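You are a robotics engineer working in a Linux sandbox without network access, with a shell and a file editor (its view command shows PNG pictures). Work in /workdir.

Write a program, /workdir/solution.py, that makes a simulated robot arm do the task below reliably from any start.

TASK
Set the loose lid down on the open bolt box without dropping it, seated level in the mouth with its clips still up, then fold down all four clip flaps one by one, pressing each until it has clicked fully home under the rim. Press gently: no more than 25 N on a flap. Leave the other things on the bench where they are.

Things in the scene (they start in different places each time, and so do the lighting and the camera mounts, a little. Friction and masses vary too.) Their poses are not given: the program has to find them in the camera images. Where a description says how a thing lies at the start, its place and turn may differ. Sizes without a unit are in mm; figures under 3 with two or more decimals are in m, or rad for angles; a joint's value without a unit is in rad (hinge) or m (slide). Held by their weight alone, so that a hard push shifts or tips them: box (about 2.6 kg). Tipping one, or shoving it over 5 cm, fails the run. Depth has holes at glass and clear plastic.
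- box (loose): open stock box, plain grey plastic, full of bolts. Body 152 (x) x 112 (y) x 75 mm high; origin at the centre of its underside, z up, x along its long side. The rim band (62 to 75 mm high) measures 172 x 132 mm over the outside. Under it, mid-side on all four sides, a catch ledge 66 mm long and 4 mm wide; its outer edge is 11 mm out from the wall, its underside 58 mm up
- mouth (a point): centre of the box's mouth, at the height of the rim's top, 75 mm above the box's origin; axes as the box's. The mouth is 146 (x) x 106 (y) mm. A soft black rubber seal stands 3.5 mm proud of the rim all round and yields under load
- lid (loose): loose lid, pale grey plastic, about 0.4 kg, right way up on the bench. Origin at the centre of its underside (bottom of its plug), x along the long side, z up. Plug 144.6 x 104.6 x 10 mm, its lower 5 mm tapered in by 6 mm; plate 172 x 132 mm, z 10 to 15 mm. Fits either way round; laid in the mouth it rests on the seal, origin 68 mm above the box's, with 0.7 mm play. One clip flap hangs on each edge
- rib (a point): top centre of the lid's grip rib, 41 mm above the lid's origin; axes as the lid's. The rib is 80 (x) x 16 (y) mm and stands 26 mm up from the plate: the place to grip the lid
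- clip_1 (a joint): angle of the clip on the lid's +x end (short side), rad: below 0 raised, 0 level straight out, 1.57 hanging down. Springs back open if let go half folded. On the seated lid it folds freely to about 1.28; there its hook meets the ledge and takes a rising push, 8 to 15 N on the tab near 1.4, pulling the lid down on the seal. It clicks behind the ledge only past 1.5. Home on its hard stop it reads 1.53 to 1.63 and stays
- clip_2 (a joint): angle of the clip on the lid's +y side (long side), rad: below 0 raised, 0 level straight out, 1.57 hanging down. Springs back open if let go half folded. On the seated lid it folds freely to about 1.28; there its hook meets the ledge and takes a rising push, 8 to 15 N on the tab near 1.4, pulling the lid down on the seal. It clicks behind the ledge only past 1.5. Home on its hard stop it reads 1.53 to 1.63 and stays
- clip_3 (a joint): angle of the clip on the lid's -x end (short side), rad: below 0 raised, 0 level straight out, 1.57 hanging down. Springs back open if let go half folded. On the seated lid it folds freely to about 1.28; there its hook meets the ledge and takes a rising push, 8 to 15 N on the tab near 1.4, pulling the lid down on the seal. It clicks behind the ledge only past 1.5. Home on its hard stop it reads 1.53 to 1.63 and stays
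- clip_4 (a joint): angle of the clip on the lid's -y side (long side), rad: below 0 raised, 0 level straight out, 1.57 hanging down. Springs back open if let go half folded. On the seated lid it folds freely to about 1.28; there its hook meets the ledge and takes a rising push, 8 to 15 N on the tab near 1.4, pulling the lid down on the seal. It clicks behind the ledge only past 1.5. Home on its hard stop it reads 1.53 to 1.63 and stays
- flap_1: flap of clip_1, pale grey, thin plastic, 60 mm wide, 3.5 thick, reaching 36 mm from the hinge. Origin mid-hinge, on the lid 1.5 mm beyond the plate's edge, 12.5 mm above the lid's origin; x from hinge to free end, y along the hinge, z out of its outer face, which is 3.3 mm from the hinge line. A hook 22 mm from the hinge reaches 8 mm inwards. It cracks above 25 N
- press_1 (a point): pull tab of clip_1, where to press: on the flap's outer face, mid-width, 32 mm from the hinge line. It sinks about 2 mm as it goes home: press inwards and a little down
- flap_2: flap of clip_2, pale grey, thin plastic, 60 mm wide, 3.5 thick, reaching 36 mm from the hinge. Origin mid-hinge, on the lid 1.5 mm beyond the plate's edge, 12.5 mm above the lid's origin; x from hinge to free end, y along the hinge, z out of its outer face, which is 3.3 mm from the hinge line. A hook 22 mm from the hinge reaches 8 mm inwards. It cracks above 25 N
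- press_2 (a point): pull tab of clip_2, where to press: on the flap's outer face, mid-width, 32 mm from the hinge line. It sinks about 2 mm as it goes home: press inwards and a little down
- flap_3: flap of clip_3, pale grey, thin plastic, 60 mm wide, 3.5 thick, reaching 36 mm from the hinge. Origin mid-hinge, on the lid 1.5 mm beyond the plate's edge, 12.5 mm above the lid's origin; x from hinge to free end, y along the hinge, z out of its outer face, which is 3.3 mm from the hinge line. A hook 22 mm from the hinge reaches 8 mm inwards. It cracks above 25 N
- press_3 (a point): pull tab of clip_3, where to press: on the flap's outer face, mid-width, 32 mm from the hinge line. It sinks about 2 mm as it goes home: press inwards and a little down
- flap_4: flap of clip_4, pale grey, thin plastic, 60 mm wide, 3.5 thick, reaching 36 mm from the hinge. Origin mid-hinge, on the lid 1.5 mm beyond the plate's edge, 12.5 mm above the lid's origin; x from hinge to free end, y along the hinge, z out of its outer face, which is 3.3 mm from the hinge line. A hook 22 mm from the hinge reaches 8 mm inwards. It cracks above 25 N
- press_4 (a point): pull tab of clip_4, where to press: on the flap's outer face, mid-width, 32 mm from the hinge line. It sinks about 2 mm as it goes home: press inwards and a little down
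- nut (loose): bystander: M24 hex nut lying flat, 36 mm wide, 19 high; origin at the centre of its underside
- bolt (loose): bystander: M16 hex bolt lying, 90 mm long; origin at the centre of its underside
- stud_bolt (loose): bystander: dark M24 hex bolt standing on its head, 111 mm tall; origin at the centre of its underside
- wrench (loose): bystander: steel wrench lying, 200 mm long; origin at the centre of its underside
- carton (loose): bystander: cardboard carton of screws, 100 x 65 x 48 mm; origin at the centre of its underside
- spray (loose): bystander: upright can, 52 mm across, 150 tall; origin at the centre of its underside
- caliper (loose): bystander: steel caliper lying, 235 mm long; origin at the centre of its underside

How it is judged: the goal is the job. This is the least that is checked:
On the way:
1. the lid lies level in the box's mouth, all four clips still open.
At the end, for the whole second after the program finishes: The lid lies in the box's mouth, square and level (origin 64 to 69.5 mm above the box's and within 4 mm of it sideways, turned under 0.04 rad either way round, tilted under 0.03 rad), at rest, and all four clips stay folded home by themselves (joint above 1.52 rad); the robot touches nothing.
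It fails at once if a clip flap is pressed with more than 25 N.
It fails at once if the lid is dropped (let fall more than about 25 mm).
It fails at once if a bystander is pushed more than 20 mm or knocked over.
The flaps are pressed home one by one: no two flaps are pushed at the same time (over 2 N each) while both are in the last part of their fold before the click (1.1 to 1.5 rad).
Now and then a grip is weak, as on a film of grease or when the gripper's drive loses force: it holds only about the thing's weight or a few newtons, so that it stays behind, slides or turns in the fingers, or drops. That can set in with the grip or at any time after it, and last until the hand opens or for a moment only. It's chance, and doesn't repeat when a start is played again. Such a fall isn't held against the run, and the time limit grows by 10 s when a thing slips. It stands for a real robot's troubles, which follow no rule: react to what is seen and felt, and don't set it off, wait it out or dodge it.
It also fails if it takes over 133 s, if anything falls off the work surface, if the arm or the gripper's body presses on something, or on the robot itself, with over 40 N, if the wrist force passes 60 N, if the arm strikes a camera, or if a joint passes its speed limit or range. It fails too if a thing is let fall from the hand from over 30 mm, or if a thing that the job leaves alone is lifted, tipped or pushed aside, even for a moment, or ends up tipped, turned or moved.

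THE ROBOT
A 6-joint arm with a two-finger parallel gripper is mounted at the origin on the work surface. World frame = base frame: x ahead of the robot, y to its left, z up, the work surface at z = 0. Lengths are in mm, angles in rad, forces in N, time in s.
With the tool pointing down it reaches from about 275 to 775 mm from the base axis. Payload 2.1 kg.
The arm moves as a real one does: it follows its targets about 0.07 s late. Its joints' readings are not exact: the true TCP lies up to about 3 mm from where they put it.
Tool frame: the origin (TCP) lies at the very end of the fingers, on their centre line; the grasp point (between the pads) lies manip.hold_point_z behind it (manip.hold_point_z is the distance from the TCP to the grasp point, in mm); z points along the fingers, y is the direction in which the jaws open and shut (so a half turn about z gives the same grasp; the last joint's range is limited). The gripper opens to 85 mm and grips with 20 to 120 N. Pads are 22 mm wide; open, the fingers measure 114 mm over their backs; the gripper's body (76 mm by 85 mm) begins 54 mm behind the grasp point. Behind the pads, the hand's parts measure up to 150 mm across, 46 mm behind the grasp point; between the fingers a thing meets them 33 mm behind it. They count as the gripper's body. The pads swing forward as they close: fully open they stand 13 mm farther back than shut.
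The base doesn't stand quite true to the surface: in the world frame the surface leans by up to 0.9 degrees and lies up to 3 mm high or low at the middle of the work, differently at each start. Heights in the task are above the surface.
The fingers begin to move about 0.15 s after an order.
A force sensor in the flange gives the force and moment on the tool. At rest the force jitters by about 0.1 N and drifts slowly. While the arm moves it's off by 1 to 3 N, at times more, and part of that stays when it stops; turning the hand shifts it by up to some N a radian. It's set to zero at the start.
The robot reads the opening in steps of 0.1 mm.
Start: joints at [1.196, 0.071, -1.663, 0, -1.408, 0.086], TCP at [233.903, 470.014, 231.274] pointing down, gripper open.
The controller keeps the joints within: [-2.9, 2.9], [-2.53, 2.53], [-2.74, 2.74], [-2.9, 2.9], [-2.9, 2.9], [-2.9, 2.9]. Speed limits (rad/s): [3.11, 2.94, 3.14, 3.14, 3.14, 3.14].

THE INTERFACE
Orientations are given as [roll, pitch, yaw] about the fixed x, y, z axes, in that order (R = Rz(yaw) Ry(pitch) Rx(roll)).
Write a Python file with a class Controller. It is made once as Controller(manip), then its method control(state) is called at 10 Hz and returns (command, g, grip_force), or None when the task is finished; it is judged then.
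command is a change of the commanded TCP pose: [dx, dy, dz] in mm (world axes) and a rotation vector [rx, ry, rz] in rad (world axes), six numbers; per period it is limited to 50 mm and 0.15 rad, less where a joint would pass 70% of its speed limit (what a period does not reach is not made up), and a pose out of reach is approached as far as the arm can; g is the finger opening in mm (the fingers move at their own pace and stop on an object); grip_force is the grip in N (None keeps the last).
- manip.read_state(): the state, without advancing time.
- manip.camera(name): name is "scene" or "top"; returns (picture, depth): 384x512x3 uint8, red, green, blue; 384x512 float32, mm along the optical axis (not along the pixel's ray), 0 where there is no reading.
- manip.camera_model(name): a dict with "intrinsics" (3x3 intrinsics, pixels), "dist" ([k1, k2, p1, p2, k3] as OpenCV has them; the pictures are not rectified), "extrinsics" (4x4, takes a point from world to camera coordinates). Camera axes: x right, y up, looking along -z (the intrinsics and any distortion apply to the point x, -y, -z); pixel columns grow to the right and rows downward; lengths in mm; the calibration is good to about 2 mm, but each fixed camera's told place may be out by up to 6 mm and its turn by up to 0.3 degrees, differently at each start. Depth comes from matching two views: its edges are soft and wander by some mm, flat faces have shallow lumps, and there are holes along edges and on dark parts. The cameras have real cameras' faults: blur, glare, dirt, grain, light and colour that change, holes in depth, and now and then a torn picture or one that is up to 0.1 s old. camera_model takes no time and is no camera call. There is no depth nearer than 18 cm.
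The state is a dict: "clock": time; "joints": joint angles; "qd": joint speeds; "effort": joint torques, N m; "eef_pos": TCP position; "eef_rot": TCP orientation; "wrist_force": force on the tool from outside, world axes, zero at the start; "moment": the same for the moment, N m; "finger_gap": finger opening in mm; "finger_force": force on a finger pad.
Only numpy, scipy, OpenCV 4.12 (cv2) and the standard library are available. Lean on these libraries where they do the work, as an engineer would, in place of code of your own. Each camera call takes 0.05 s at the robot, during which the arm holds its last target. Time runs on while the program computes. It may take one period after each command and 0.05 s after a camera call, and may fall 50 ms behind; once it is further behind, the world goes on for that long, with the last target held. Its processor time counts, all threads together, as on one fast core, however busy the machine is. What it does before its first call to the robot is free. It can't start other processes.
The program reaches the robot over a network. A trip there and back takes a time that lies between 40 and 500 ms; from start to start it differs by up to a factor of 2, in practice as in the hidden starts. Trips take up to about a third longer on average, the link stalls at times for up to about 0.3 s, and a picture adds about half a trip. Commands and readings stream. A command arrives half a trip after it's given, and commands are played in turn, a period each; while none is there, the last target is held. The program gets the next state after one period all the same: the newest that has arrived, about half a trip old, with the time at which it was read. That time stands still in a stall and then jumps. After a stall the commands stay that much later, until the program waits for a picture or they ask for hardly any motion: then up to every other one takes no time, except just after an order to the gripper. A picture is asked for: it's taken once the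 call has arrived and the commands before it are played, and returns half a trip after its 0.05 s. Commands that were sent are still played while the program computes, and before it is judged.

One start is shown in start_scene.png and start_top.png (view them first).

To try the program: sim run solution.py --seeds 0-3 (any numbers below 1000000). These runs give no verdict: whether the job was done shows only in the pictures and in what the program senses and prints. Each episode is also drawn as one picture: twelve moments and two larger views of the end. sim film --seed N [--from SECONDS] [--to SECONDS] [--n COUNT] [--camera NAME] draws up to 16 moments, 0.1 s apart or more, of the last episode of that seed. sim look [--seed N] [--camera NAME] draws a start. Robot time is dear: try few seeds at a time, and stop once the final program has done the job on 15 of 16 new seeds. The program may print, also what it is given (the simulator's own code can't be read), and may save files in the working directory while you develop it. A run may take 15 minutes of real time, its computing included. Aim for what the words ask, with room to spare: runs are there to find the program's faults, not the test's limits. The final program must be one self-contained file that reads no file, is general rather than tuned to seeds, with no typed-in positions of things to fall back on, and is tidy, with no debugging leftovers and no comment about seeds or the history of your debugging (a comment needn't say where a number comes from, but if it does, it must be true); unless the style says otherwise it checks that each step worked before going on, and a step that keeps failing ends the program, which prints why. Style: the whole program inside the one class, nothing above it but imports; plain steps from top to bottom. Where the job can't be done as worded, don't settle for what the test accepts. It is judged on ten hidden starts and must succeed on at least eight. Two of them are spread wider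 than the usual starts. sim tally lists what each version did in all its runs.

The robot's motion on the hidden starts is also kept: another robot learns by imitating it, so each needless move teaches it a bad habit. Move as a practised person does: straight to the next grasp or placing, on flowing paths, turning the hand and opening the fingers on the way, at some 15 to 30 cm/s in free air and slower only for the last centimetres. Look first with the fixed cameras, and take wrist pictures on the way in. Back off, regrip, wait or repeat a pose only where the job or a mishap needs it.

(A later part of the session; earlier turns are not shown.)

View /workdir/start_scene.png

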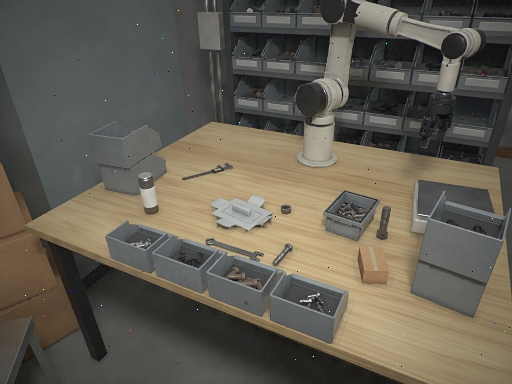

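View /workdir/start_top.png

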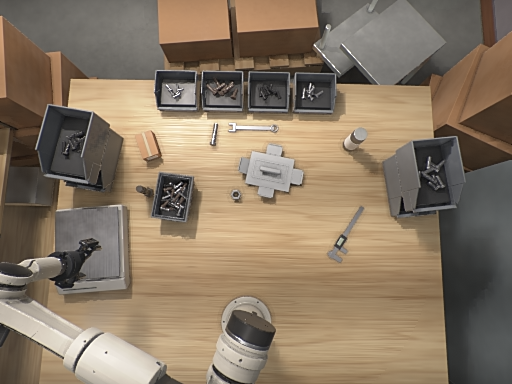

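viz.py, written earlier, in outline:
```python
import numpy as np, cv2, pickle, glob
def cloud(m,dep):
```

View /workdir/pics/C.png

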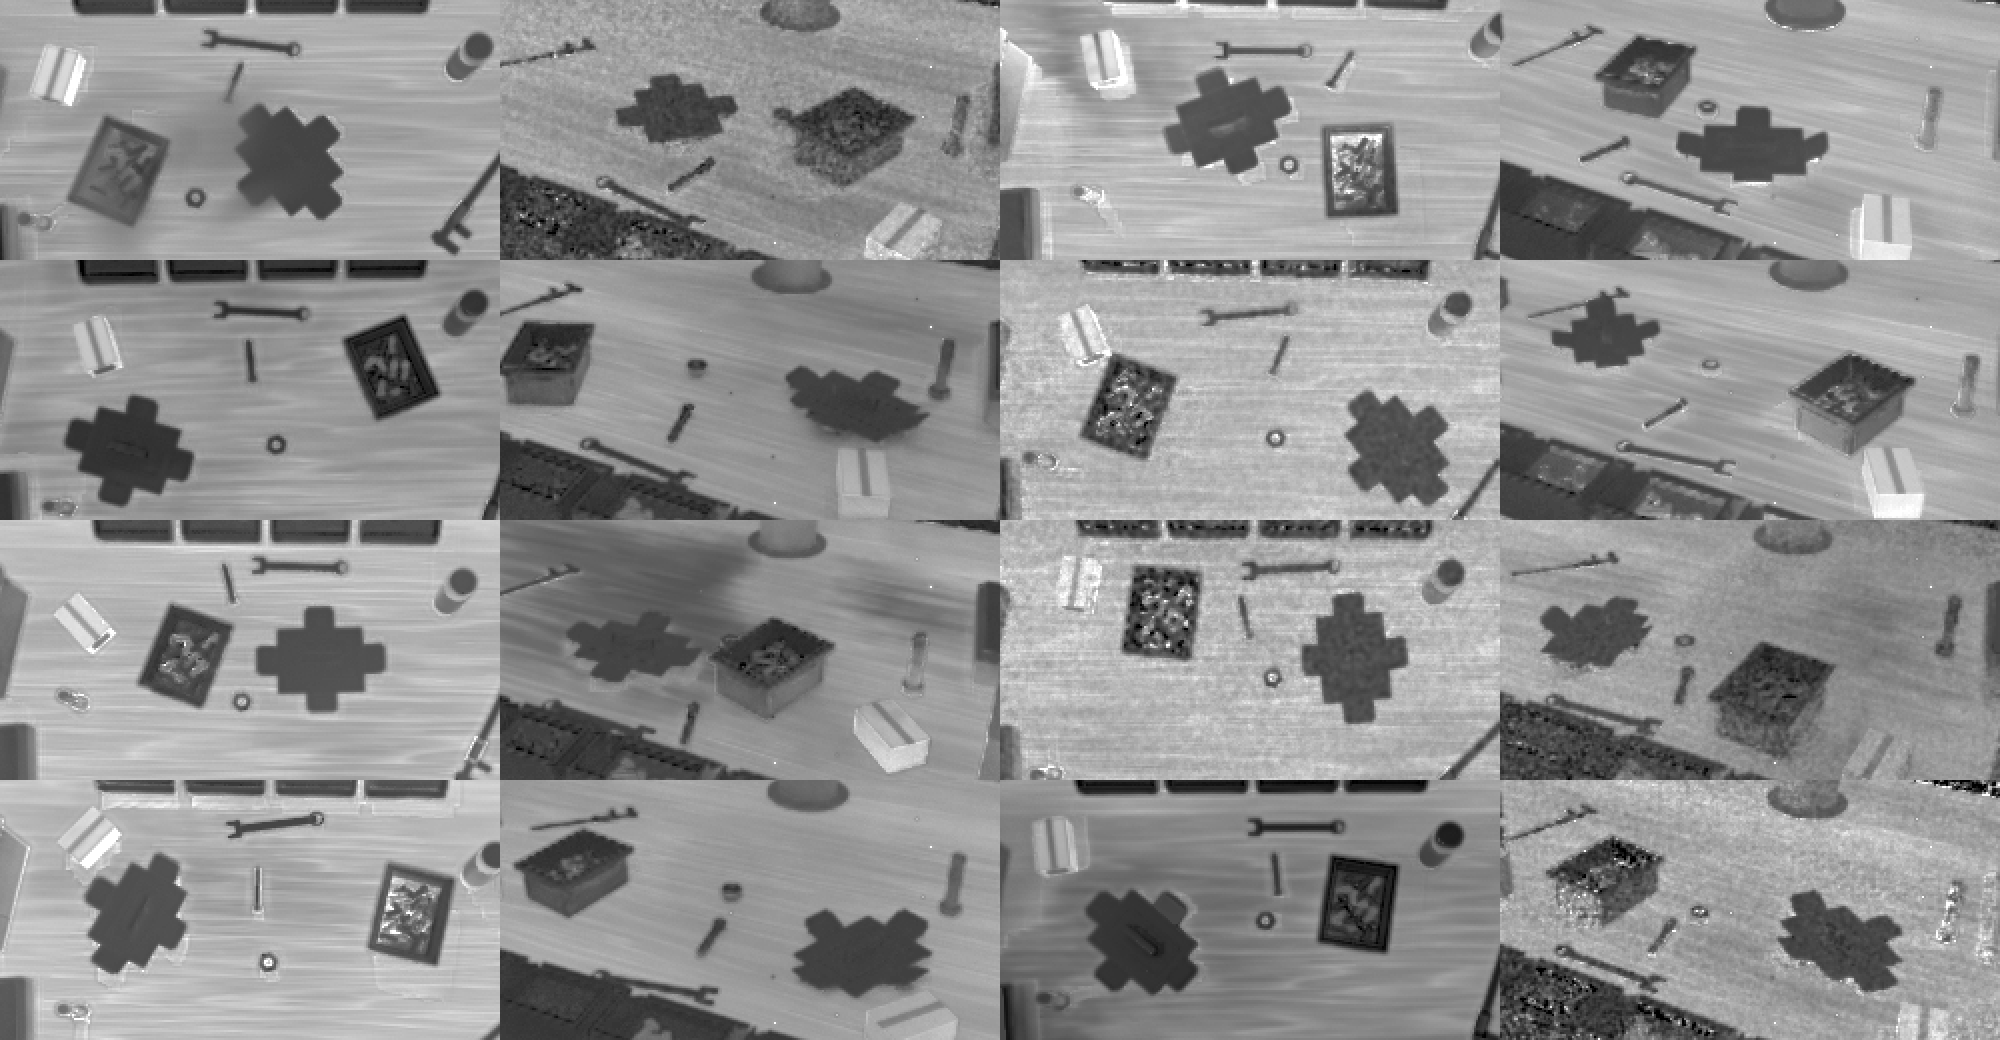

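```bash
cd /workdir; cat > percep.py <<'E'
import cv2
import numpy as np
from scipy.optimize import least_squares
from scipy.spatial.transform import Rotation as Rot


class Controller:
    CELL = 4.0
    GRID_LOW = np.array([100.0, -620.0])
    GRID_SIZE = (200, 310)
    MIDDLE = np.array([550.0, 0.0, 0.0])
    HINGES = (87.5, 67.5, 87.5, 67.5)
    RIM_Z = 75.0

    def __init__(self, manip):
        self.manip = manip
        self.cams = {}
        pixels = np.mgrid[:384, :512][::-1].reshape(2, -1).T.astype(float)
        for name in ("top", "scene"):
            model = manip.camera_model(name)
            K, dist = model["intrinsics"], model["dist"]
            rays = cv2.undistortPoints(pixels[:, None], K, dist)[:, 0]
            self.cams[name] = dict(K=K, dist=dist, rays=np.c_[rays, np.ones(len(rays))].astype(np.float32),
                                   pose=np.linalg.inv(model["extrinsics"]) @ np.diag([1.0, -1, -1, 1]))

    # ---- vision
    @staticmethod
    def frame(position, rotation):
        T = np.eye(4)
        T[:3, :3], T[:3, 3] = rotation.as_matrix(), position
        return T

    @staticmethod
    def carry(T, points):
        return points @ T[:3, :3].T + T[:3, 3]

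    @staticmethod
    def block(x0, x1, y0, y1, z0, z1):
        return np.array([[x, y, z] for x in (x0, x1) for y in (y0, y1) for z in (z0, z1)], float)

    def pose_of(self, q):
        return self.frame(q[:3], Rot.from_euler("xyz", q[3:6]))

    def box_parts(self, q):
        parts = [self.block(-86, 86, -66, 66, 62, 75), self.block(-76, 76, -56, 56, 0, 62)]
        return self.carry(self.pose_of(q), np.array(parts))

    def lid_parts(self, q):
        parts = [self.block(-86, 86, -66, 66, 10, 15)]
        flap = self.block(-2, 36, -30, 30, -0.2, 3.3)
        turns = Rot.from_euler("yz", np.c_[q[6:10], np.arange(4) * np.pi / 2]).as_matrix()
        for hinge, turn in zip(self.HINGES, turns):
            parts.append(flap @ turn.T + [hinge * turn[1, 1], -hinge * turn[0, 1], 12.5])
        return self.carry(self.pose_of(q), np.array(parts))

    def look(self):
        views = {}
        for name in self.cams:
            picture, depth = self.manip.camera(name)
            red, green, blue = cv2.split(picture.astype(np.float32) + 8)
            views[name] = dict(warmth=np.log(red / blue), light=np.log(green), depth=depth.ravel())
        return views

    def cloud(self, name, views):
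        cam, depth = self.cams[name], views[name]["depth"]
        points = self.carry(cam["pose"].astype(np.float32), cam["rays"] * depth[:, None])
        points[depth <= 0] = -1e4
        return points

    def project(self, name, points):
        cam = self.cams[name]
        local = self.carry(np.linalg.inv(cam["pose"]), points.reshape(-1, 3))
        pixels = cv2.projectPoints(local, np.zeros(3), np.zeros(3), cam["K"], cam["dist"])[0]
        return pixels.reshape(*points.shape[:-1], 2)

    def level_cameras(self, views):
        normals, planes = [], {}
        for name in self.cams:
            p = self.cloud(name, views)[::5] - self.MIDDLE
            p = p[(abs(p[:, 0] + 80) < 320) & (abs(p[:, 1]) < 450) & (abs(p[:, 2]) < 30)]
            A, near = np.c_[p[:, :2], np.ones(len(p))], np.ones(len(p), bool)
            for band in (15, 10, 7, 7, 7):
                c = np.linalg.lstsq(A[near], p[near, 2], rcond=None)[0]
                near = abs(A @ c - p[:, 2]) < band
            planes[name] = c
        lean = lambda c: Rot.from_rotvec([c[1], -c[0], 0])
        mean = np.mean(list(planes.values()), axis=0)
        origin = self.MIDDLE + [0, 0, np.clip(0.15 * planes["top"][2], -1, 1)]
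        self.bench = self.frame(origin - lean(mean).apply(self.MIDDLE), lean(mean))
        for name, cam in self.cams.items():
            c, centre = planes[name], self.carry(np.linalg.inv(self.bench), cam["pose"][:3, 3])
            centre[2] = lean(c).inv().apply(cam["pose"][:3, 3] - self.MIDDLE - [0, 0, c[2]])[2]
            cam["pose"] = self.frame(centre, lean(c).inv() * Rot.from_matrix(cam["pose"][:3, :3]))

    def plan_view(self, points, values):
        cell = np.floor((points[:, :2] - self.GRID_LOW) / self.CELL).astype(int)
        inside = ((cell >= 0) & (cell < self.GRID_SIZE)).all(1) & (points[:, 2] > -30)
        index = np.ravel_multi_index(cell[inside].T, self.GRID_SIZE)
        total, count = (cv2.GaussianBlur(np.bincount(index, w, np.prod(self.GRID_SIZE)).reshape(self.GRID_SIZE)
                                         .astype(np.float32), (5, 5), 0.6) for w in (values[inside], None))
        return total / (count + 1e-3)

    def search(self, plan, template):
        half = 36
        x, y = np.mgrid[-half:half + 1, -half:half + 1] * self.CELL
        padded = cv2.copyMakeBorder(plan, half, half, half, half, cv2.BORDER_REPLICATE)
        best = (-np.inf,)
        for yaw in np.arange(-np.pi / 2, np.pi / 2, np.pi / 30):
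            c, s = np.cos(yaw), np.sin(yaw)
            wanted, against = template(abs(c * x + s * y), abs(c * y - s * x))
            kernel = (wanted / wanted.sum() - against / against.sum()).astype(np.float32)
            _, score, _, (col, row) = cv2.minMaxLoc(cv2.matchTemplate(padded, kernel, cv2.TM_CCORR))
            if score > best[0]:
                best = (score, *(self.GRID_LOW + self.CELL * np.array([row + 0.5, col + 0.5])), yaw)
        return best

    def find_box(self, views):
        points = self.cloud("top", views)
        height = points[:, 2]
        def template(x, y):
            out = np.maximum(x - 86, y - 66)
            return (out < 0) & (out > -12), (out > 6) & (out < 30)
        score, x, y, yaw = self.search(self.plan_view(points, np.where(abs(height - 72) < 16, 1.0, 1.0 * (height > 88))*1.0), template)
        return score, np.array([x, y, 0, 0, 0, yaw])

    def find_lid(self, views):
        points, top = self.cloud("top", views), views["top"]
        height, warmth, light = points[:, 2], top["warmth"].ravel(), top["light"].ravel()
        wood = (abs(height) < 5)
        pale = (warmth < np.median(warmth[wood]) - 0.2) & (light > np.median(light[wood]) - 0.45)
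        def template(x, y):
            out = np.minimum.reduce([np.maximum(x - 86, y - 66), np.maximum(x - 120, y - 30), np.maximum(x - 30, y - 100)])
            return (out < 0) & (out > -25), (out > 3) & (out < 22)
        score, x, y, yaw = self.search(self.plan_view(points, pale * 1.0), template)
        return score, np.array([x, y, 0, 0, 0, yaw, -0.3, -0.3, -0.3, -0.3])

    def outline(self, name, parts, hidden_by):
        """Samples on the silhouette of convex parts, as weights on the parts' corners, with outward normals."""
        corners = self.project(name, parts).astype(np.float32)
        hulls = [cv2.convexHull(c) for c in corners]
        hulls += [cv2.convexHull(self.project(name, part).astype(np.float32)) for part in hidden_by]
        weights, normals = [], []
        for k, c in enumerate(corners):
            ring = cv2.convexHull(c, returnPoints=False)[:, 0]
            for i, j in zip(ring, np.roll(ring, -1)):
                length = np.linalg.norm(c[j] - c[i])
                normal = np.array([c[j, 1] - c[i, 1], c[i, 0] - c[j, 0]]) / (length + 1e-9)
                for t in np.linspace(1.5, length - 1.5, int(length / 1.5) if length > 4 else 0) / length:
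                    probe = tuple(map(float, c[i] + t * (c[j] - c[i]) + normal))
                    if all(cv2.pointPolygonTest(h, probe, True) < -1 for n, h in enumerate(hulls) if n != k):
                        row = np.zeros(corners.shape[:2])
                        row[k, i], row[k, j] = 1 - t, t
                        weights.append(row.ravel())
                        normals.append(normal)
        return np.reshape(weights, (-1, corners.size // 2)), np.reshape(normals, (-1, 2))

    def fit(self, parts_of, guess, spread, images, hidden_by=()):
        """Fit a model's silhouette to where the images rise from the thing to its surroundings."""
        q, spread = np.array(guess, float), np.array(spread, float)
        free = spread > 0
        for reach in (4.0, 2.5, 1.5, 1.5):
            edges, found, total = [], 0, 0
            parts = parts_of(q)
            for name, image in images.items():
                weights, normals = self.outline(name, parts, hidden_by)
                if not len(weights):
                    continue
                at = weights @ self.project(name, parts).reshape(-1, 2)
                steps = np.arange(-reach - 0.75, reach + 0.76, 0.25)
                rays = at[:, None] + steps[:, None] * normals[:, None]
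                along = normals[:, None, ::-1] * [1, -1]
                profile = np.mean([cv2.remap(image, (rays + s * along).astype(np.float32), None, cv2.INTER_LINEAR)
                                   for s in (-0.7, 0, 0.7)], axis=0)
                rise, steps = profile[:, 6:] - profile[:, :-6], steps[3:-3]
                peak = np.argmax(rise * (1 - 0.4 * (steps / reach) ** 2), axis=1)
                height = rise[np.arange(len(rise)), peak]
                around = np.maximum(rise - 0.6 * height[:, None], 0) * (abs(steps - steps[peak, None]) < 1.1) + 1e-9
                offset = around @ steps / around.sum(1)
                good = height > 0.15
                edges.append((name, weights[good], normals[good], (at * normals).sum(1)[good] + offset[good]))
                found, total = found + (good & (abs(offset) < 0.8)).sum(), total + len(good)

            def misfit(x):
                q[free] = x
                parts = parts_of(q)
                gaps = [((w @ self.project(name, parts).reshape(-1, 2)) * n).sum(1) - seen for name, w, n, seen in edges]
                return np.concatenate(gaps + [0.4 * (q - guess)[free] / spread[free]])
            q[free] = least_squares(misfit, q[free], x_scale=spread[free], loss="cauchy", f_scale=0.25 * reach, max_nfev=5).x
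        return q, found / max(total, 1)

    def box_images(self, views):
        return {name: 1.5 * v["warmth"] + 0.5 * v["light"] for name, v in views.items()}

    def lid_images(self, views, lid):
        images = {}
        spots = self.carry(self.pose_of(lid), np.array([[x, y, 15] for x in (-70, -50, 0, 50, 70) for y in (-50, -35, 35, 50)]))
        for name, v in views.items():
            col, row = np.clip(self.project(name, spots).round().astype(int), 0, [511, 383]).T
            warmth, light = np.median(v["warmth"][row, col]), np.percentile(v["light"][row, col], 65)
            images[name] = np.minimum(np.maximum((v["warmth"] - warmth) / 0.4, (light - v["light"]) / 0.9), 1.3).astype(np.float32)
        return images
E
cat > t1.py <<'E'
from viz import *
import time,sys
cv2.setNumThreads(1)
from percep import Controller
np.set_printoptions(precision=3,suppress=True,linewidth=200)
class M:
    def __init__(s,d,k): s.d=d;s.k=k
    def camera_model(s,n): return s.d[n+'_m']
    def camera(s,n): return s.d[n][s.k]
def over(c,name,im,parts,hid=(),S=5):
    w,n=c.outline(name,parts,hid);P=c.project(name,parts).reshape(-1,2);at=w@P
    ce=P.mean(0).round().astype(int);o=np.clip(ce-[45,40],0,[422,304])
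    a=cv2.resize(im[o[1]:o[1]+80,o[0]:o[0]+90,::-1],None,fx=S,fy=S,interpolation=cv2.INTER_CUBIC)
    for p in at: cv2.circle(a,tuple(((p-o+.5)*S-.5).round().astype(int)),1,(0,0,255),-1)
    return a
if __name__=='__main__':
  R=[]
  for i in range(8):
    d=load(i)
    for k in range(2):
        c=Controller(M(d,k));t=time.process_time();v=c.look();c.level_cameras(v)
        sb,b=c.find_box(v);sl,l=c.find_lid(v);t1=time.process_time();r=[];res={}
        for n in v:
            b1,qb=c.fit(c.box_parts,b,[10,10,0,0,0,.1],{n:c.box_images(v)[n]})
            l1,ql=c.fit(c.lid_parts,l,[10,10,0,0,0,.1,.3,.3,.3,.3],{n:c.lid_images(v,l)[n]})
            res[n]=(b1,l1,qb,ql)
            r+=[over(c,n,d[n][k][0],c.box_parts(b1)),over(c,n,d[n][k][0],c.lid_parts(l1))]
        T,S=res['top'],res['scene'];I=[0,1,5]
        print(i,'%.2f %.2f'%(sb,sl),T[0][I],T[1][I],T[1][6:],S[1][6:],'d',(S[0]-T[0])[I],(S[1]-T[1])[I],np.round([*T[2:],*S[2:]],2),'%.2f %.2f'%(t1-t,time.process_time()-t1))
    R.append(np.hstack(r))
  cv2.imwrite('pics/F.png',np.vstack(R[:4]));cv2.imwrite('pics/F2.png',np.vstack(R[4:]))
E
OMP_NUM_THREADS=1 python3 t1.py
```

View /workdir/pics/F.png

```text
0 0.74 0.84 [489.356 262.729  -0.396] [515.844 -49.746   0.687] [-0.269 -0.062 -0.028 -0.212] [-0.502  0.039 -0.083  0.035] d [-3.566 -2.805  0.015] [-9.348 -3.282  0.007] [0.81 0.79 0.95 0.89] 0.14 0.11
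0 0.73 0.85 [489.517 262.849  -0.396] [516.045 -49.644   0.687] [-0.268 -0.017 -0.027 -0.21 ] [-0.136  0.045 -0.056  0.011] d [-3.536 -2.677  0.023] [-9.417 -3.491  0.006] [0.8  0.79 0.93 0.88] 0.14 0.12
1 0.78 0.89 [ 473.654 -155.826    0.062] [574.086 101.218  -1.188] [-0.168 -0.299 -0.307  0.092] [-0.228 -0.287 -0.475 -0.635] d [3.69  3.959 0.018] [-0.667  1.778  0.005] [0.97 0.9  1.   0.9 ] 0.15 0.13
1 0.78 0.89 [ 473.415 -156.711    0.061] [573.976 100.478  -1.188] [-0.172 -0.302 -0.314  0.083] [-0.223 -0.292 -0.48  -0.629] d [4.366 5.473 0.02 ] [-0.979  2.811  0.005] [0.98 0.89 0.99 0.91] 0.15 0.12
2 0.84 0.91 [ 599.972 -236.133    0.353] [460.372 272.72    1.272] [-0.31  -0.108  0.225 -0.256] [-0.568 -0.195 -0.22  -0.358] d [12.643 -4.418  0.011] [ 5.817 -7.334 -0.015] [0.9  0.82 0.96 0.91] 0.14 0.11
2 0.78 0.90 [ 600.694 -235.03     0.354] [461.139 273.868   1.272] [-0.31  -0.099  0.127 -0.255] [-0.555 -0.175 -0.199 -0.349] d [10.628 -6.718  0.008] [ 3.861 -9.012 -0.015] [0.91 0.82 0.96 0.92] 0.14 0.11
3 0.74 0.87 [525.297 250.409  -0.334] [ 463.365 -262.403    0.659] [-0.046  0.083 -0.254 -0.249] [ 2.32  -0.144 -1.001 -0.264] d [0.996 4.62  0.038] [-3.885  0.451  0.004] [0.65 0.84 0.91 0.87] 0.14 0.11
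3 0.75 0.87 [525.188 249.841  -0.336] [ 463.293 -262.84     0.66 ] [-0.146  0.092 -0.262 -0.251] [-0.125 -0.16  -0.79  -0.276] d [0.999 5.391 0.04 ] [-2.688  1.646  0.001] [0.72 0.85 0.9  0.83] 0.14 0.12
4 0.76 0.88 [554.323 165.226  -0.336] [560.95  -91.902  -1.537] [-0.186 -0.19  -0.175  0.075] [-0.262 12.677 -0.144 -0.19 ] d [3.31  0.94  0.028] [-1.446 -4.283  0.014] [0.7  0.83 0.88 0.86] 0.15 0.12
4 0.73 0.88 [554.568 166.654  -0.313] [559.829 -91.698  -1.537] [-0.184 -0.192 -0.179  0.164] [-0.292  2.602 -0.161 -0.184] d [ 2.904 -0.86   0.002] [-0.483 -4.223  0.022] [0.83 0.82 0.87 0.74] 0.13 0.10
5 0.80 0.92 [641.007 189.131  -0.099] [ 569.677 -176.476    0.097] [-0.297 -0.22   0.122 -0.285] [-0.492 -0.566 -0.071 -0.515] d [ 7.545 -0.259  0.013] [ 1.697 -1.405 -0.002] [0.89 0.84 0.86 0.94] 0.13 0.10
5 0.81 0.92 [641.987 189.013  -0.094] [ 570.881 -176.708    0.098] [-0.216 -0.291  0.015 -0.281] [-0.494 -0.574 -0.089 -0.537] d [5.819 0.008 0.009] [ 0.058 -0.947 -0.001] [0.9  0.86 0.81 0.93] 0.14 0.10
6 0.73 0.86 [ 559.766 -251.879   -0.198] [557.242 275.585  -0.48 ] [-0.287 -0.326 -0.241 -0.232] [-0.23  -0.354 -0.454 -0.381] d [ 1.824  8.582 -0.023] [ 2.632  4.217 -0.009] [0.83 0.9  1.   0.87] 0.14 0.12
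6 0.75 0.85 [ 558.181 -251.436   -0.196] [555.528 275.983  -0.48 ] [-0.283 -0.328 -0.249 -0.234] [-0.229 -0.352 -0.468 -0.367] d [ 4.012  7.71  -0.022] [ 5.12   3.626 -0.011] [0.84 0.91 1.   0.86] 0.13 0.11
7 0.78 0.91 [ 564.844 -180.996   -0.18 ] [508.158 233.792   0.858] [-0.264 -0.028 -0.215 -0.158] [ 0.245 -0.157 -0.501 -0.239] d [ 7.503 -0.061  0.026] [-1.186  0.282  0.017] [0.85 0.83 0.91 0.87] 0.13 0.11
7 0.83 0.90 [ 564.438 -181.084   -0.18 ] [507.757 233.768   0.859] [-0.269 -0.026 -0.212 -0.155] [ 0.246 -0.149 -0.532 -0.244] d [8.768 0.182 0.019] [-0.475  0.146  0.017] [0.84 0.83 0.91 0.88] 0.14 0.12
```

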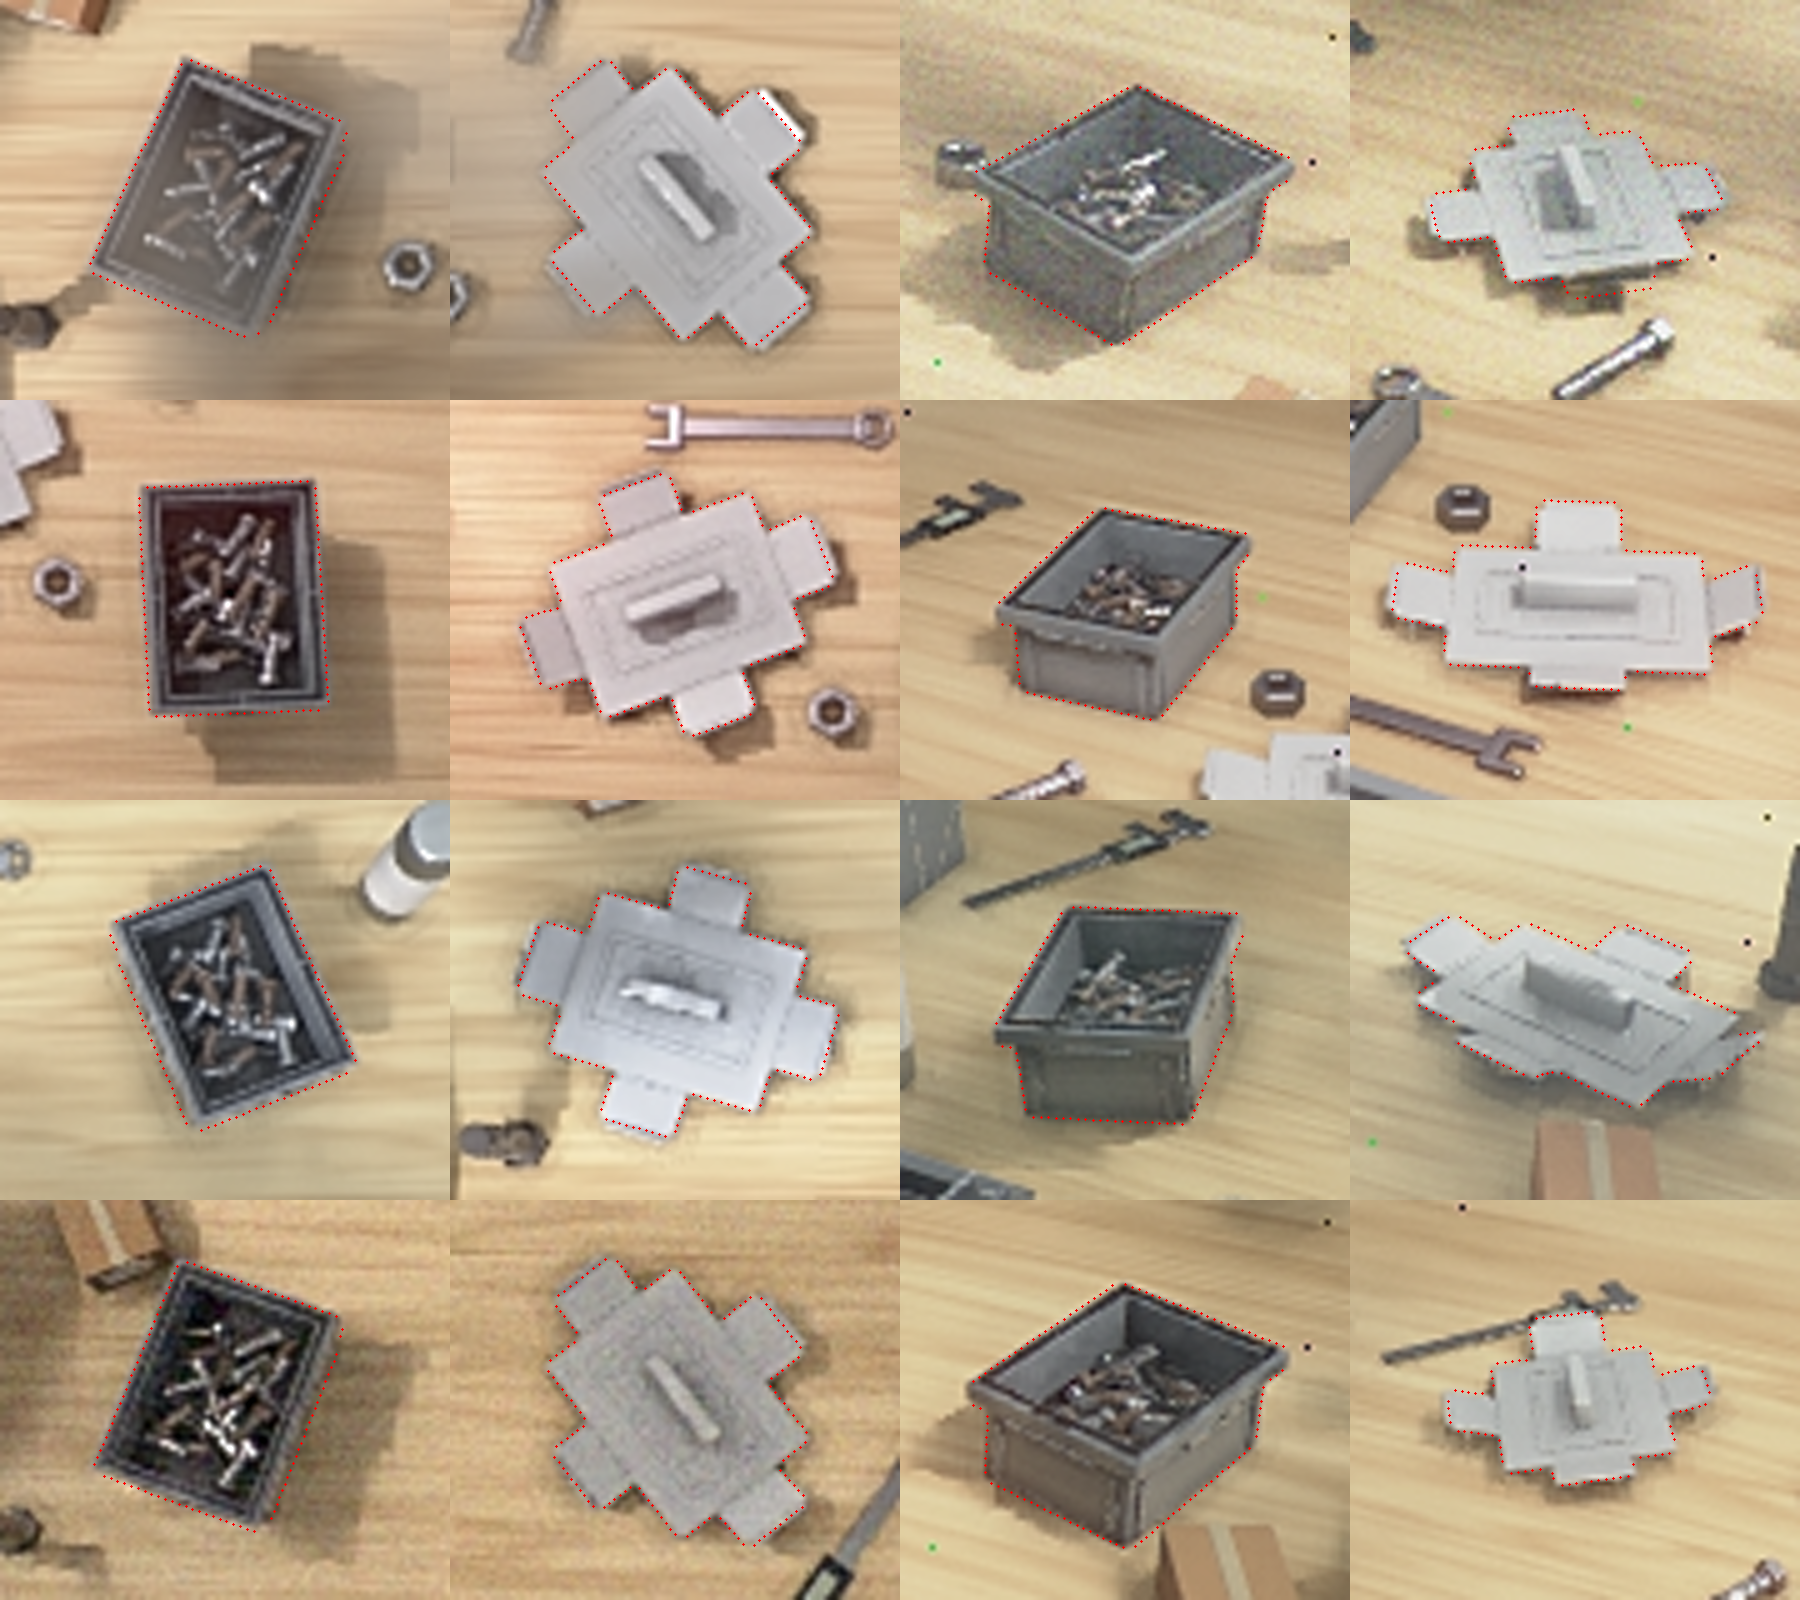

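```bash
cd /workdir; sed -i 's/parts = \[self.block(-86, 86, -66, 66, 10, 15)\]/parts = [self.block(-86, 86, -66, 66, 14, 15)]/; s/self.block(-2, 36, -30, 30, -0.2, 3.3)/self.block(-2, 39, -30, 30, 2.3, 3.3)/' percep.py
cat > t2.py <<'E'
from t1 import *
R=[]
for i in range(8):
    d=load(i);c=Controller(M(d,0));v=c.look();c.level_cameras(v);sb,b=c.find_box(v);r=[]
    for n in v:
        b1,qb=c.fit(c.box_parts,b,[10,10,0,0,0,.1],{n:c.box_images(v)[n]})
        X,Y=np.meshgrid(np.arange(-110,110,.5),np.arange(-90,90,.5))
        uv=c.project(n,c.carry(c.pose_of(b1),np.stack([X,Y,X*0+76],-1))).astype(np.float32)
        a=cv2.remap(d[n][0][0][...,::-1],uv,None,cv2.INTER_CUBIC)
        a=cv2.convertScaleAbs(a,alpha=1.4)
        for hx,hy in((86,66),(73,53)):
          for x in range(-hx,hx,8):
            for s in(-1,1): cv2.circle(a,(2*(x+110),2*(90+s*hy)),1,(0,0,255),-1)
          for y in range(-hy,hy,8):
            for s in(-1,1): cv2.circle(a,(2*(s*hx+110),2*(90+y)),1,(0,0,255),-1)
        r.append(a)
    R.append(np.hstack(r))
cv2.imwrite('pics/F.png',np.vstack([np.hstack(R[i:i+2]) for i in range(0,8,2)]))
E
python3 t2.py
```

View /workdir/pics/F.png

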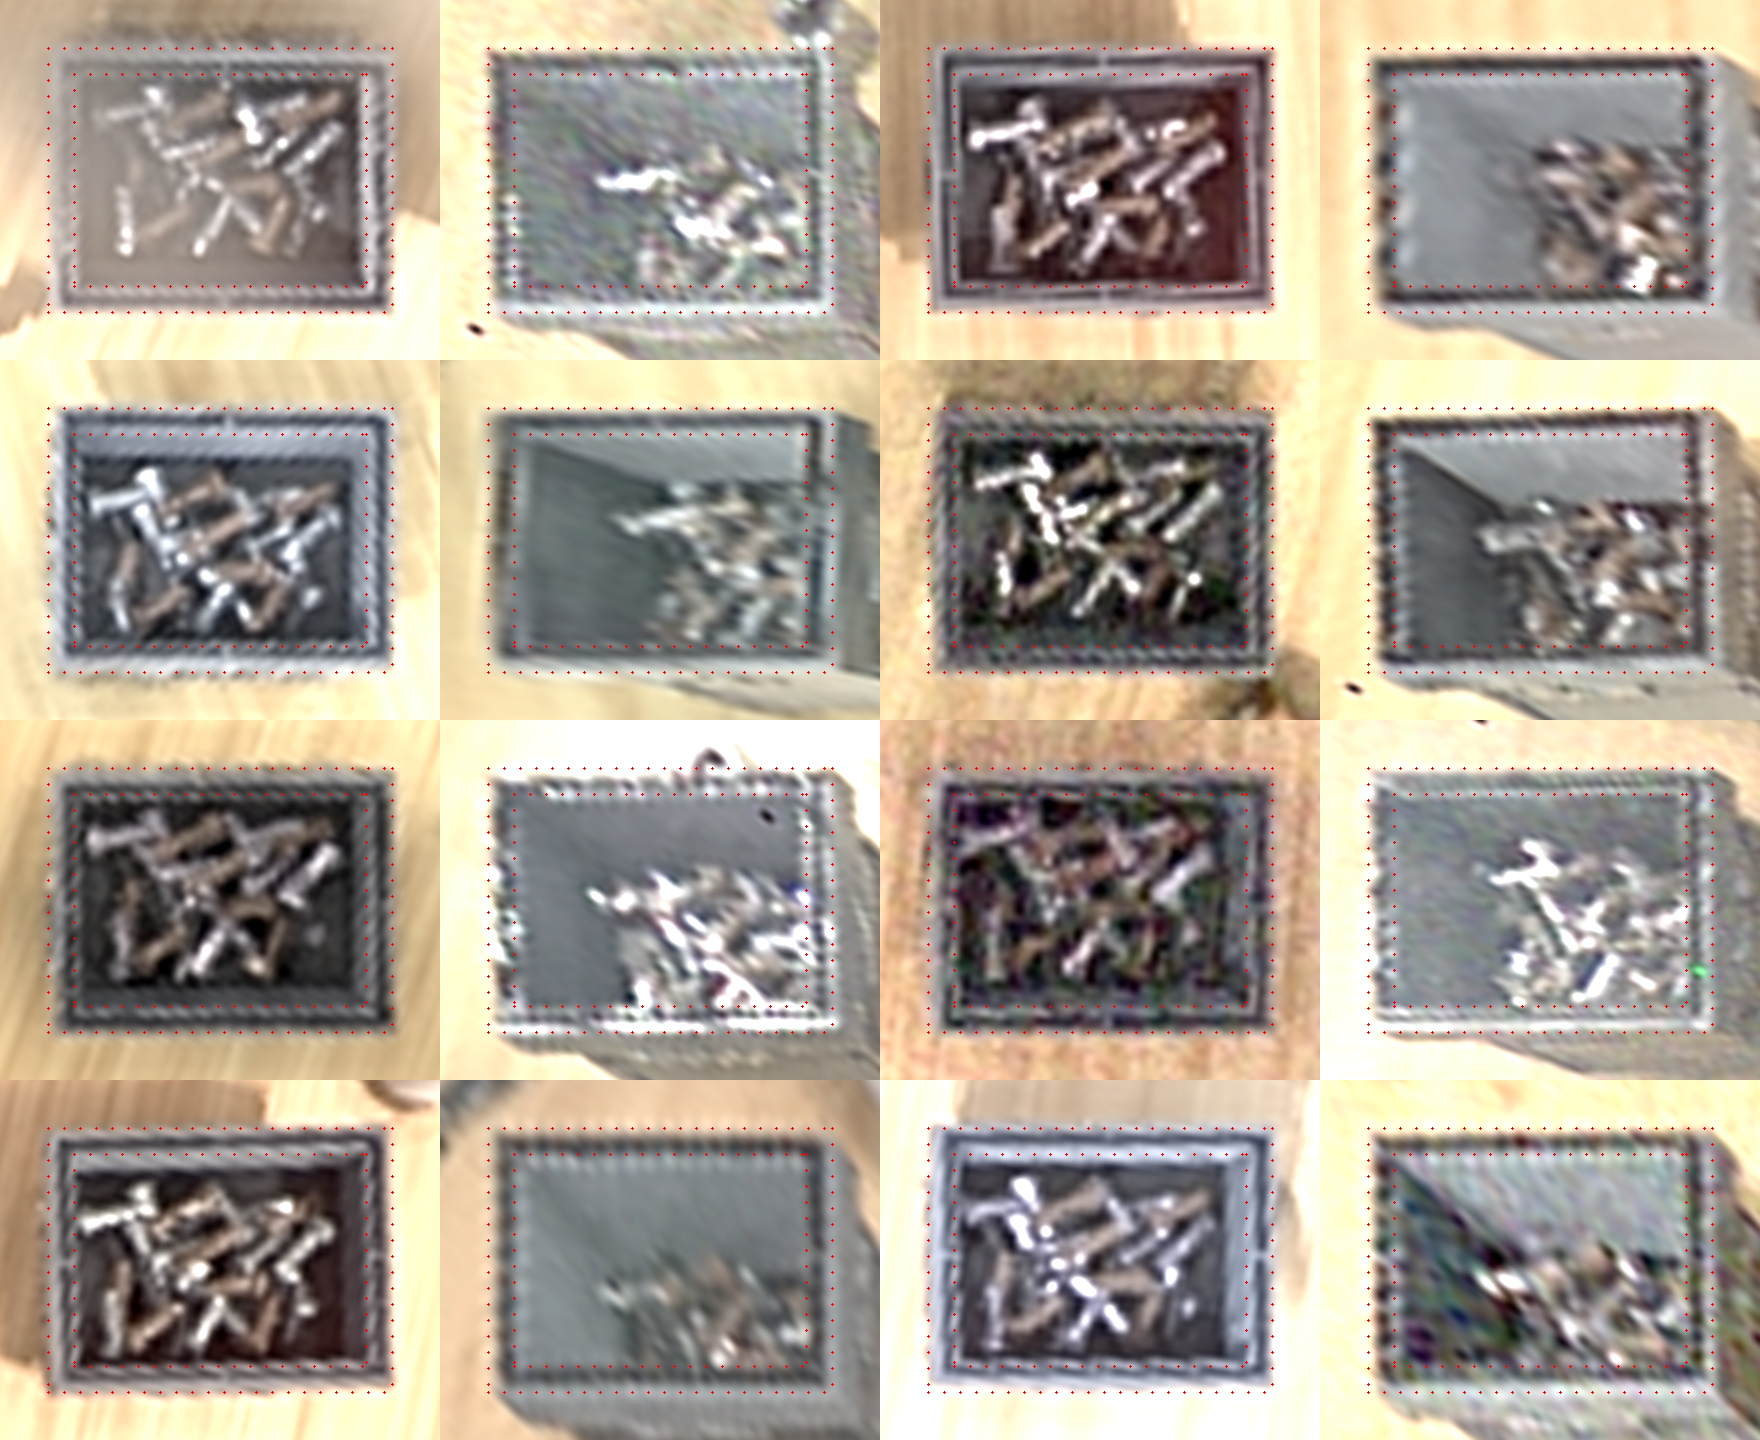

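```bash
cd /workdir; python3 - <<'E'
s=open('percep.py').read()
s=s.replace("""                gaps = [((w @ self.project(name, parts).reshape(-1, 2)) * n).sum(1) - seen for name, w, n, seen in edges]
""","""                gaps = [((w @ self.project(name, parts).reshape(-1, 2)) * n).sum(1) - seen for name, w, n, seen in edges]
                gaps = [g - np.clip(g, -1, 1).mean() for g in gaps]
""")
s=s.replace("good = height > 0.15\n","good = height > 0.15\n                if good.sum() < 5: continue\n")
s+='''
    def seal(self, views, box, name='top'):
        from scipy.optimize import minimize
        t = np.linspace(-0.9, 0.9, 40)
        ring = lambda g: np.array([np.c_[0*t+s*(79.5+g), 59.5*t, 0*t+78] for s in (1,-1)]+[np.c_[79.5*t,0*t+s*(59.5+g), 0*t+78] for s in (1,-1)])
        def cost(x):
            P=np.array([ring(x[3]+g) for g in (-4,0,4)])
            uv=self.project(name,self.carry(self.pose_of(box+[x[0],x[1],0,0,0,x[2]/80]),P)).astype(np.float32)
            from scipy.ndimage import map_coordinates
            a=map_coordinates(L,[uv[...,1],uv[...,0]],order=3,prefilter=False)
            return -(np.minimum(a[0],a[2])-a[1]).mean()
        from scipy.ndimage import spline_filter
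        L=spline_filter(views[name]['light'])
        r=minimize(cost,np.zeros(4),method='Nelder-Mead',options=dict(initial_simplex=np.r_[np.zeros((1,4)),np.eye(4)],xatol=.02))
        return r.x/[1,1,80,1],r.fun
'''
open('percep.py','w').write(s)
E
cat > t3.py <<'E'
from t1 import *
for i in range(8):
    d=load(i)
    for k in range(2):
        c=Controller(M(d,k));v=c.look();c.level_cameras(v)
        sb,b=c.find_box(v);sl,l=c.find_lid(v);res={}
        for n in v:
            b1,qb=c.fit(c.box_parts,b,[10,10,0,0,0,.1],{n:c.box_images(v)[n]})
            l1,ql=c.fit(c.lid_parts,l,[10,10,0,0,0,.1,.1,.1,.1,.1],{n:c.lid_images(v,l)[n]})
            res[n]=(b1,l1,qb,ql)
        T,S=res['top'],res['scene'];I=[0,1,5]
        print(i,T[0][I],T[1][I],S[1][6:],'d',(S[0]-T[0])[I],(S[1]-T[1])[I],np.round([*T[2:],*S[2:]],2),c.seal(v,T[0])[0])
E
python3 t3.py
```

```text
0 [489.615 263.099  -0.397] [515.39  -49.806   0.688] [-0.584  0.006 -0.061  0.005] d [-4.281 -2.93   0.007] [-6.394 -1.581  0.005] [0.8  0.82 0.98 0.94] [ 1.673  0.001  0.005 -1.026]
0 [489.746 263.158  -0.397] [515.614 -49.724   0.688] [-0.454 -0.2   -0.142 -0.091] d [-4.193 -2.829  0.006] [-7.685 -1.358 -0.022] [0.81 0.82 0.96 0.64] [ 1.662  0.002  0.005 -1.015]
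1 [ 474.827 -155.804    0.065] [573.98  101.161  -1.188] [-0.266 -0.318 -0.51  -0.51 ] d [3.136 4.568 0.002] [2.392 2.909 0.004] [0.89 0.91 1.   0.95] [ 0.475 -0.733 -0.    -0.978]
1 [ 474.238 -156.64     0.063] [573.898 100.412  -1.188] [-0.262 -0.322 -0.511 -0.509] d [4.208 6.071 0.003] [2.078 3.935 0.005] [0.92 0.9  1.   0.95] [ 0.859 -0.78   0.002 -0.975]
2 [ 600.949 -236.223    0.358] [460.557 272.928   1.269] [-0.555 -0.173 -0.271 -0.367] d [11.633 -4.386 -0.003] [ 8.667 -7.201 -0.001] [0.97 0.93 0.96 0.98] [ 1.411 -0.451 -0.002 -1.609]
2 [ 601.629 -235.225    0.357] [461.337 274.037   1.269] [-0.552 -0.167 -0.27  -0.371] d [ 9.648 -6.609 -0.002] [ 7.418 -8.769 -0.001] [0.97 0.92 0.96 0.94] [ 1.418 -0.466 -0.001 -1.598]
3 [527.28  251.752  -0.338] [ 463.339 -262.086    0.658] [-0.168 -0.212 -0.85  -0.308] d [-0.144  3.342  0.016] [-0.223  2.724  0.003] [0.77 0.95 0.97 0.94] [ 0.537 -0.584  0.009 -1.653]
3 [526.952 251.198  -0.34 ] [ 463.278 -262.539    0.659] [-0.169 -0.213 -0.878 -0.309] d [0.103 4.069 0.019] [0.538 3.789 0.003] [0.83 0.9  0.99 0.94] [ 0.803 -0.34   0.013 -1.602]
4 [556.131 166.079  -0.339] [560.981 -91.82   -1.539] [-0.281  0.037 -0.223 -0.202] d [2.105 0.229 0.012] [ 1.591 -2.086  0.011] [0.91 0.89 0.88 0.92] [ 0.683  0.117 -0.002 -1.577]
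4 [555.068 166.366  -0.339] [559.863 -91.601  -1.537] [-0.287  0.033 -0.219 -0.196] d [ 3.12  -0.413  0.01 ] [ 2.744 -2.818  0.008] [0.93 0.96 0.89 0.89] [ 0.628  0.049 -0.002 -1.569]
5 [641.848 189.983  -0.105] [ 569.38  -176.161    0.097] [-0.504 -0.572 -0.063 -0.59 ] d [ 6.401 -1.519  0.008] [ 5.163 -0.154  0.003] [0.94 0.96 0.87 0.95] [ 0.448  0.696  0.002 -1.156]
5 [642.723 189.684  -0.101] [ 570.608 -176.443    0.098] [-0.483 -0.598 -0.056 -0.637] d [ 4.358 -1.202  0.003] [ 2.388  1.037 -0.017] [0.92 0.94 0.85 0.9 ] [ 0.812  0.669  0.001 -1.172]
6 [ 559.473 -251.784   -0.222] [557.236 275.212  -0.479] [-0.281 -0.397 -0.56  -0.438] d [3.013 8.897 0.001] [ 5.668  5.299 -0.008] [1.   0.89 1.   0.95] [ 0.388 -0.682 -0.    -1.185]
6 [ 557.814 -251.369   -0.221] [555.59  275.651  -0.479] [-0.281 -0.393 -0.547 -0.433] d [ 5.219  7.951 -0.001] [ 8.126  4.567 -0.009] [0.99 0.88 1.   0.95] [ 0.385 -0.649 -0.    -1.198]
7 [ 565.121 -182.266   -0.178] [507.984 233.361   0.859] [ 0.122 -0.192 -0.582 -0.291] d [6.858 1.269 0.012] [1.696 0.863 0.013] [0.87 0.94 0.93 0.94] [ 0.826 -1.113 -0.    -1.269]
7 [ 564.733 -182.255   -0.177] [507.577 233.319   0.859] [ 0.11  -0.25  -0.529 -0.288] d [7.932 1.105 0.006] [2.754 1.268 0.009] [0.86 0.94 0.92 0.95] [ 0.803 -1.172 -0.    -1.279]
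```

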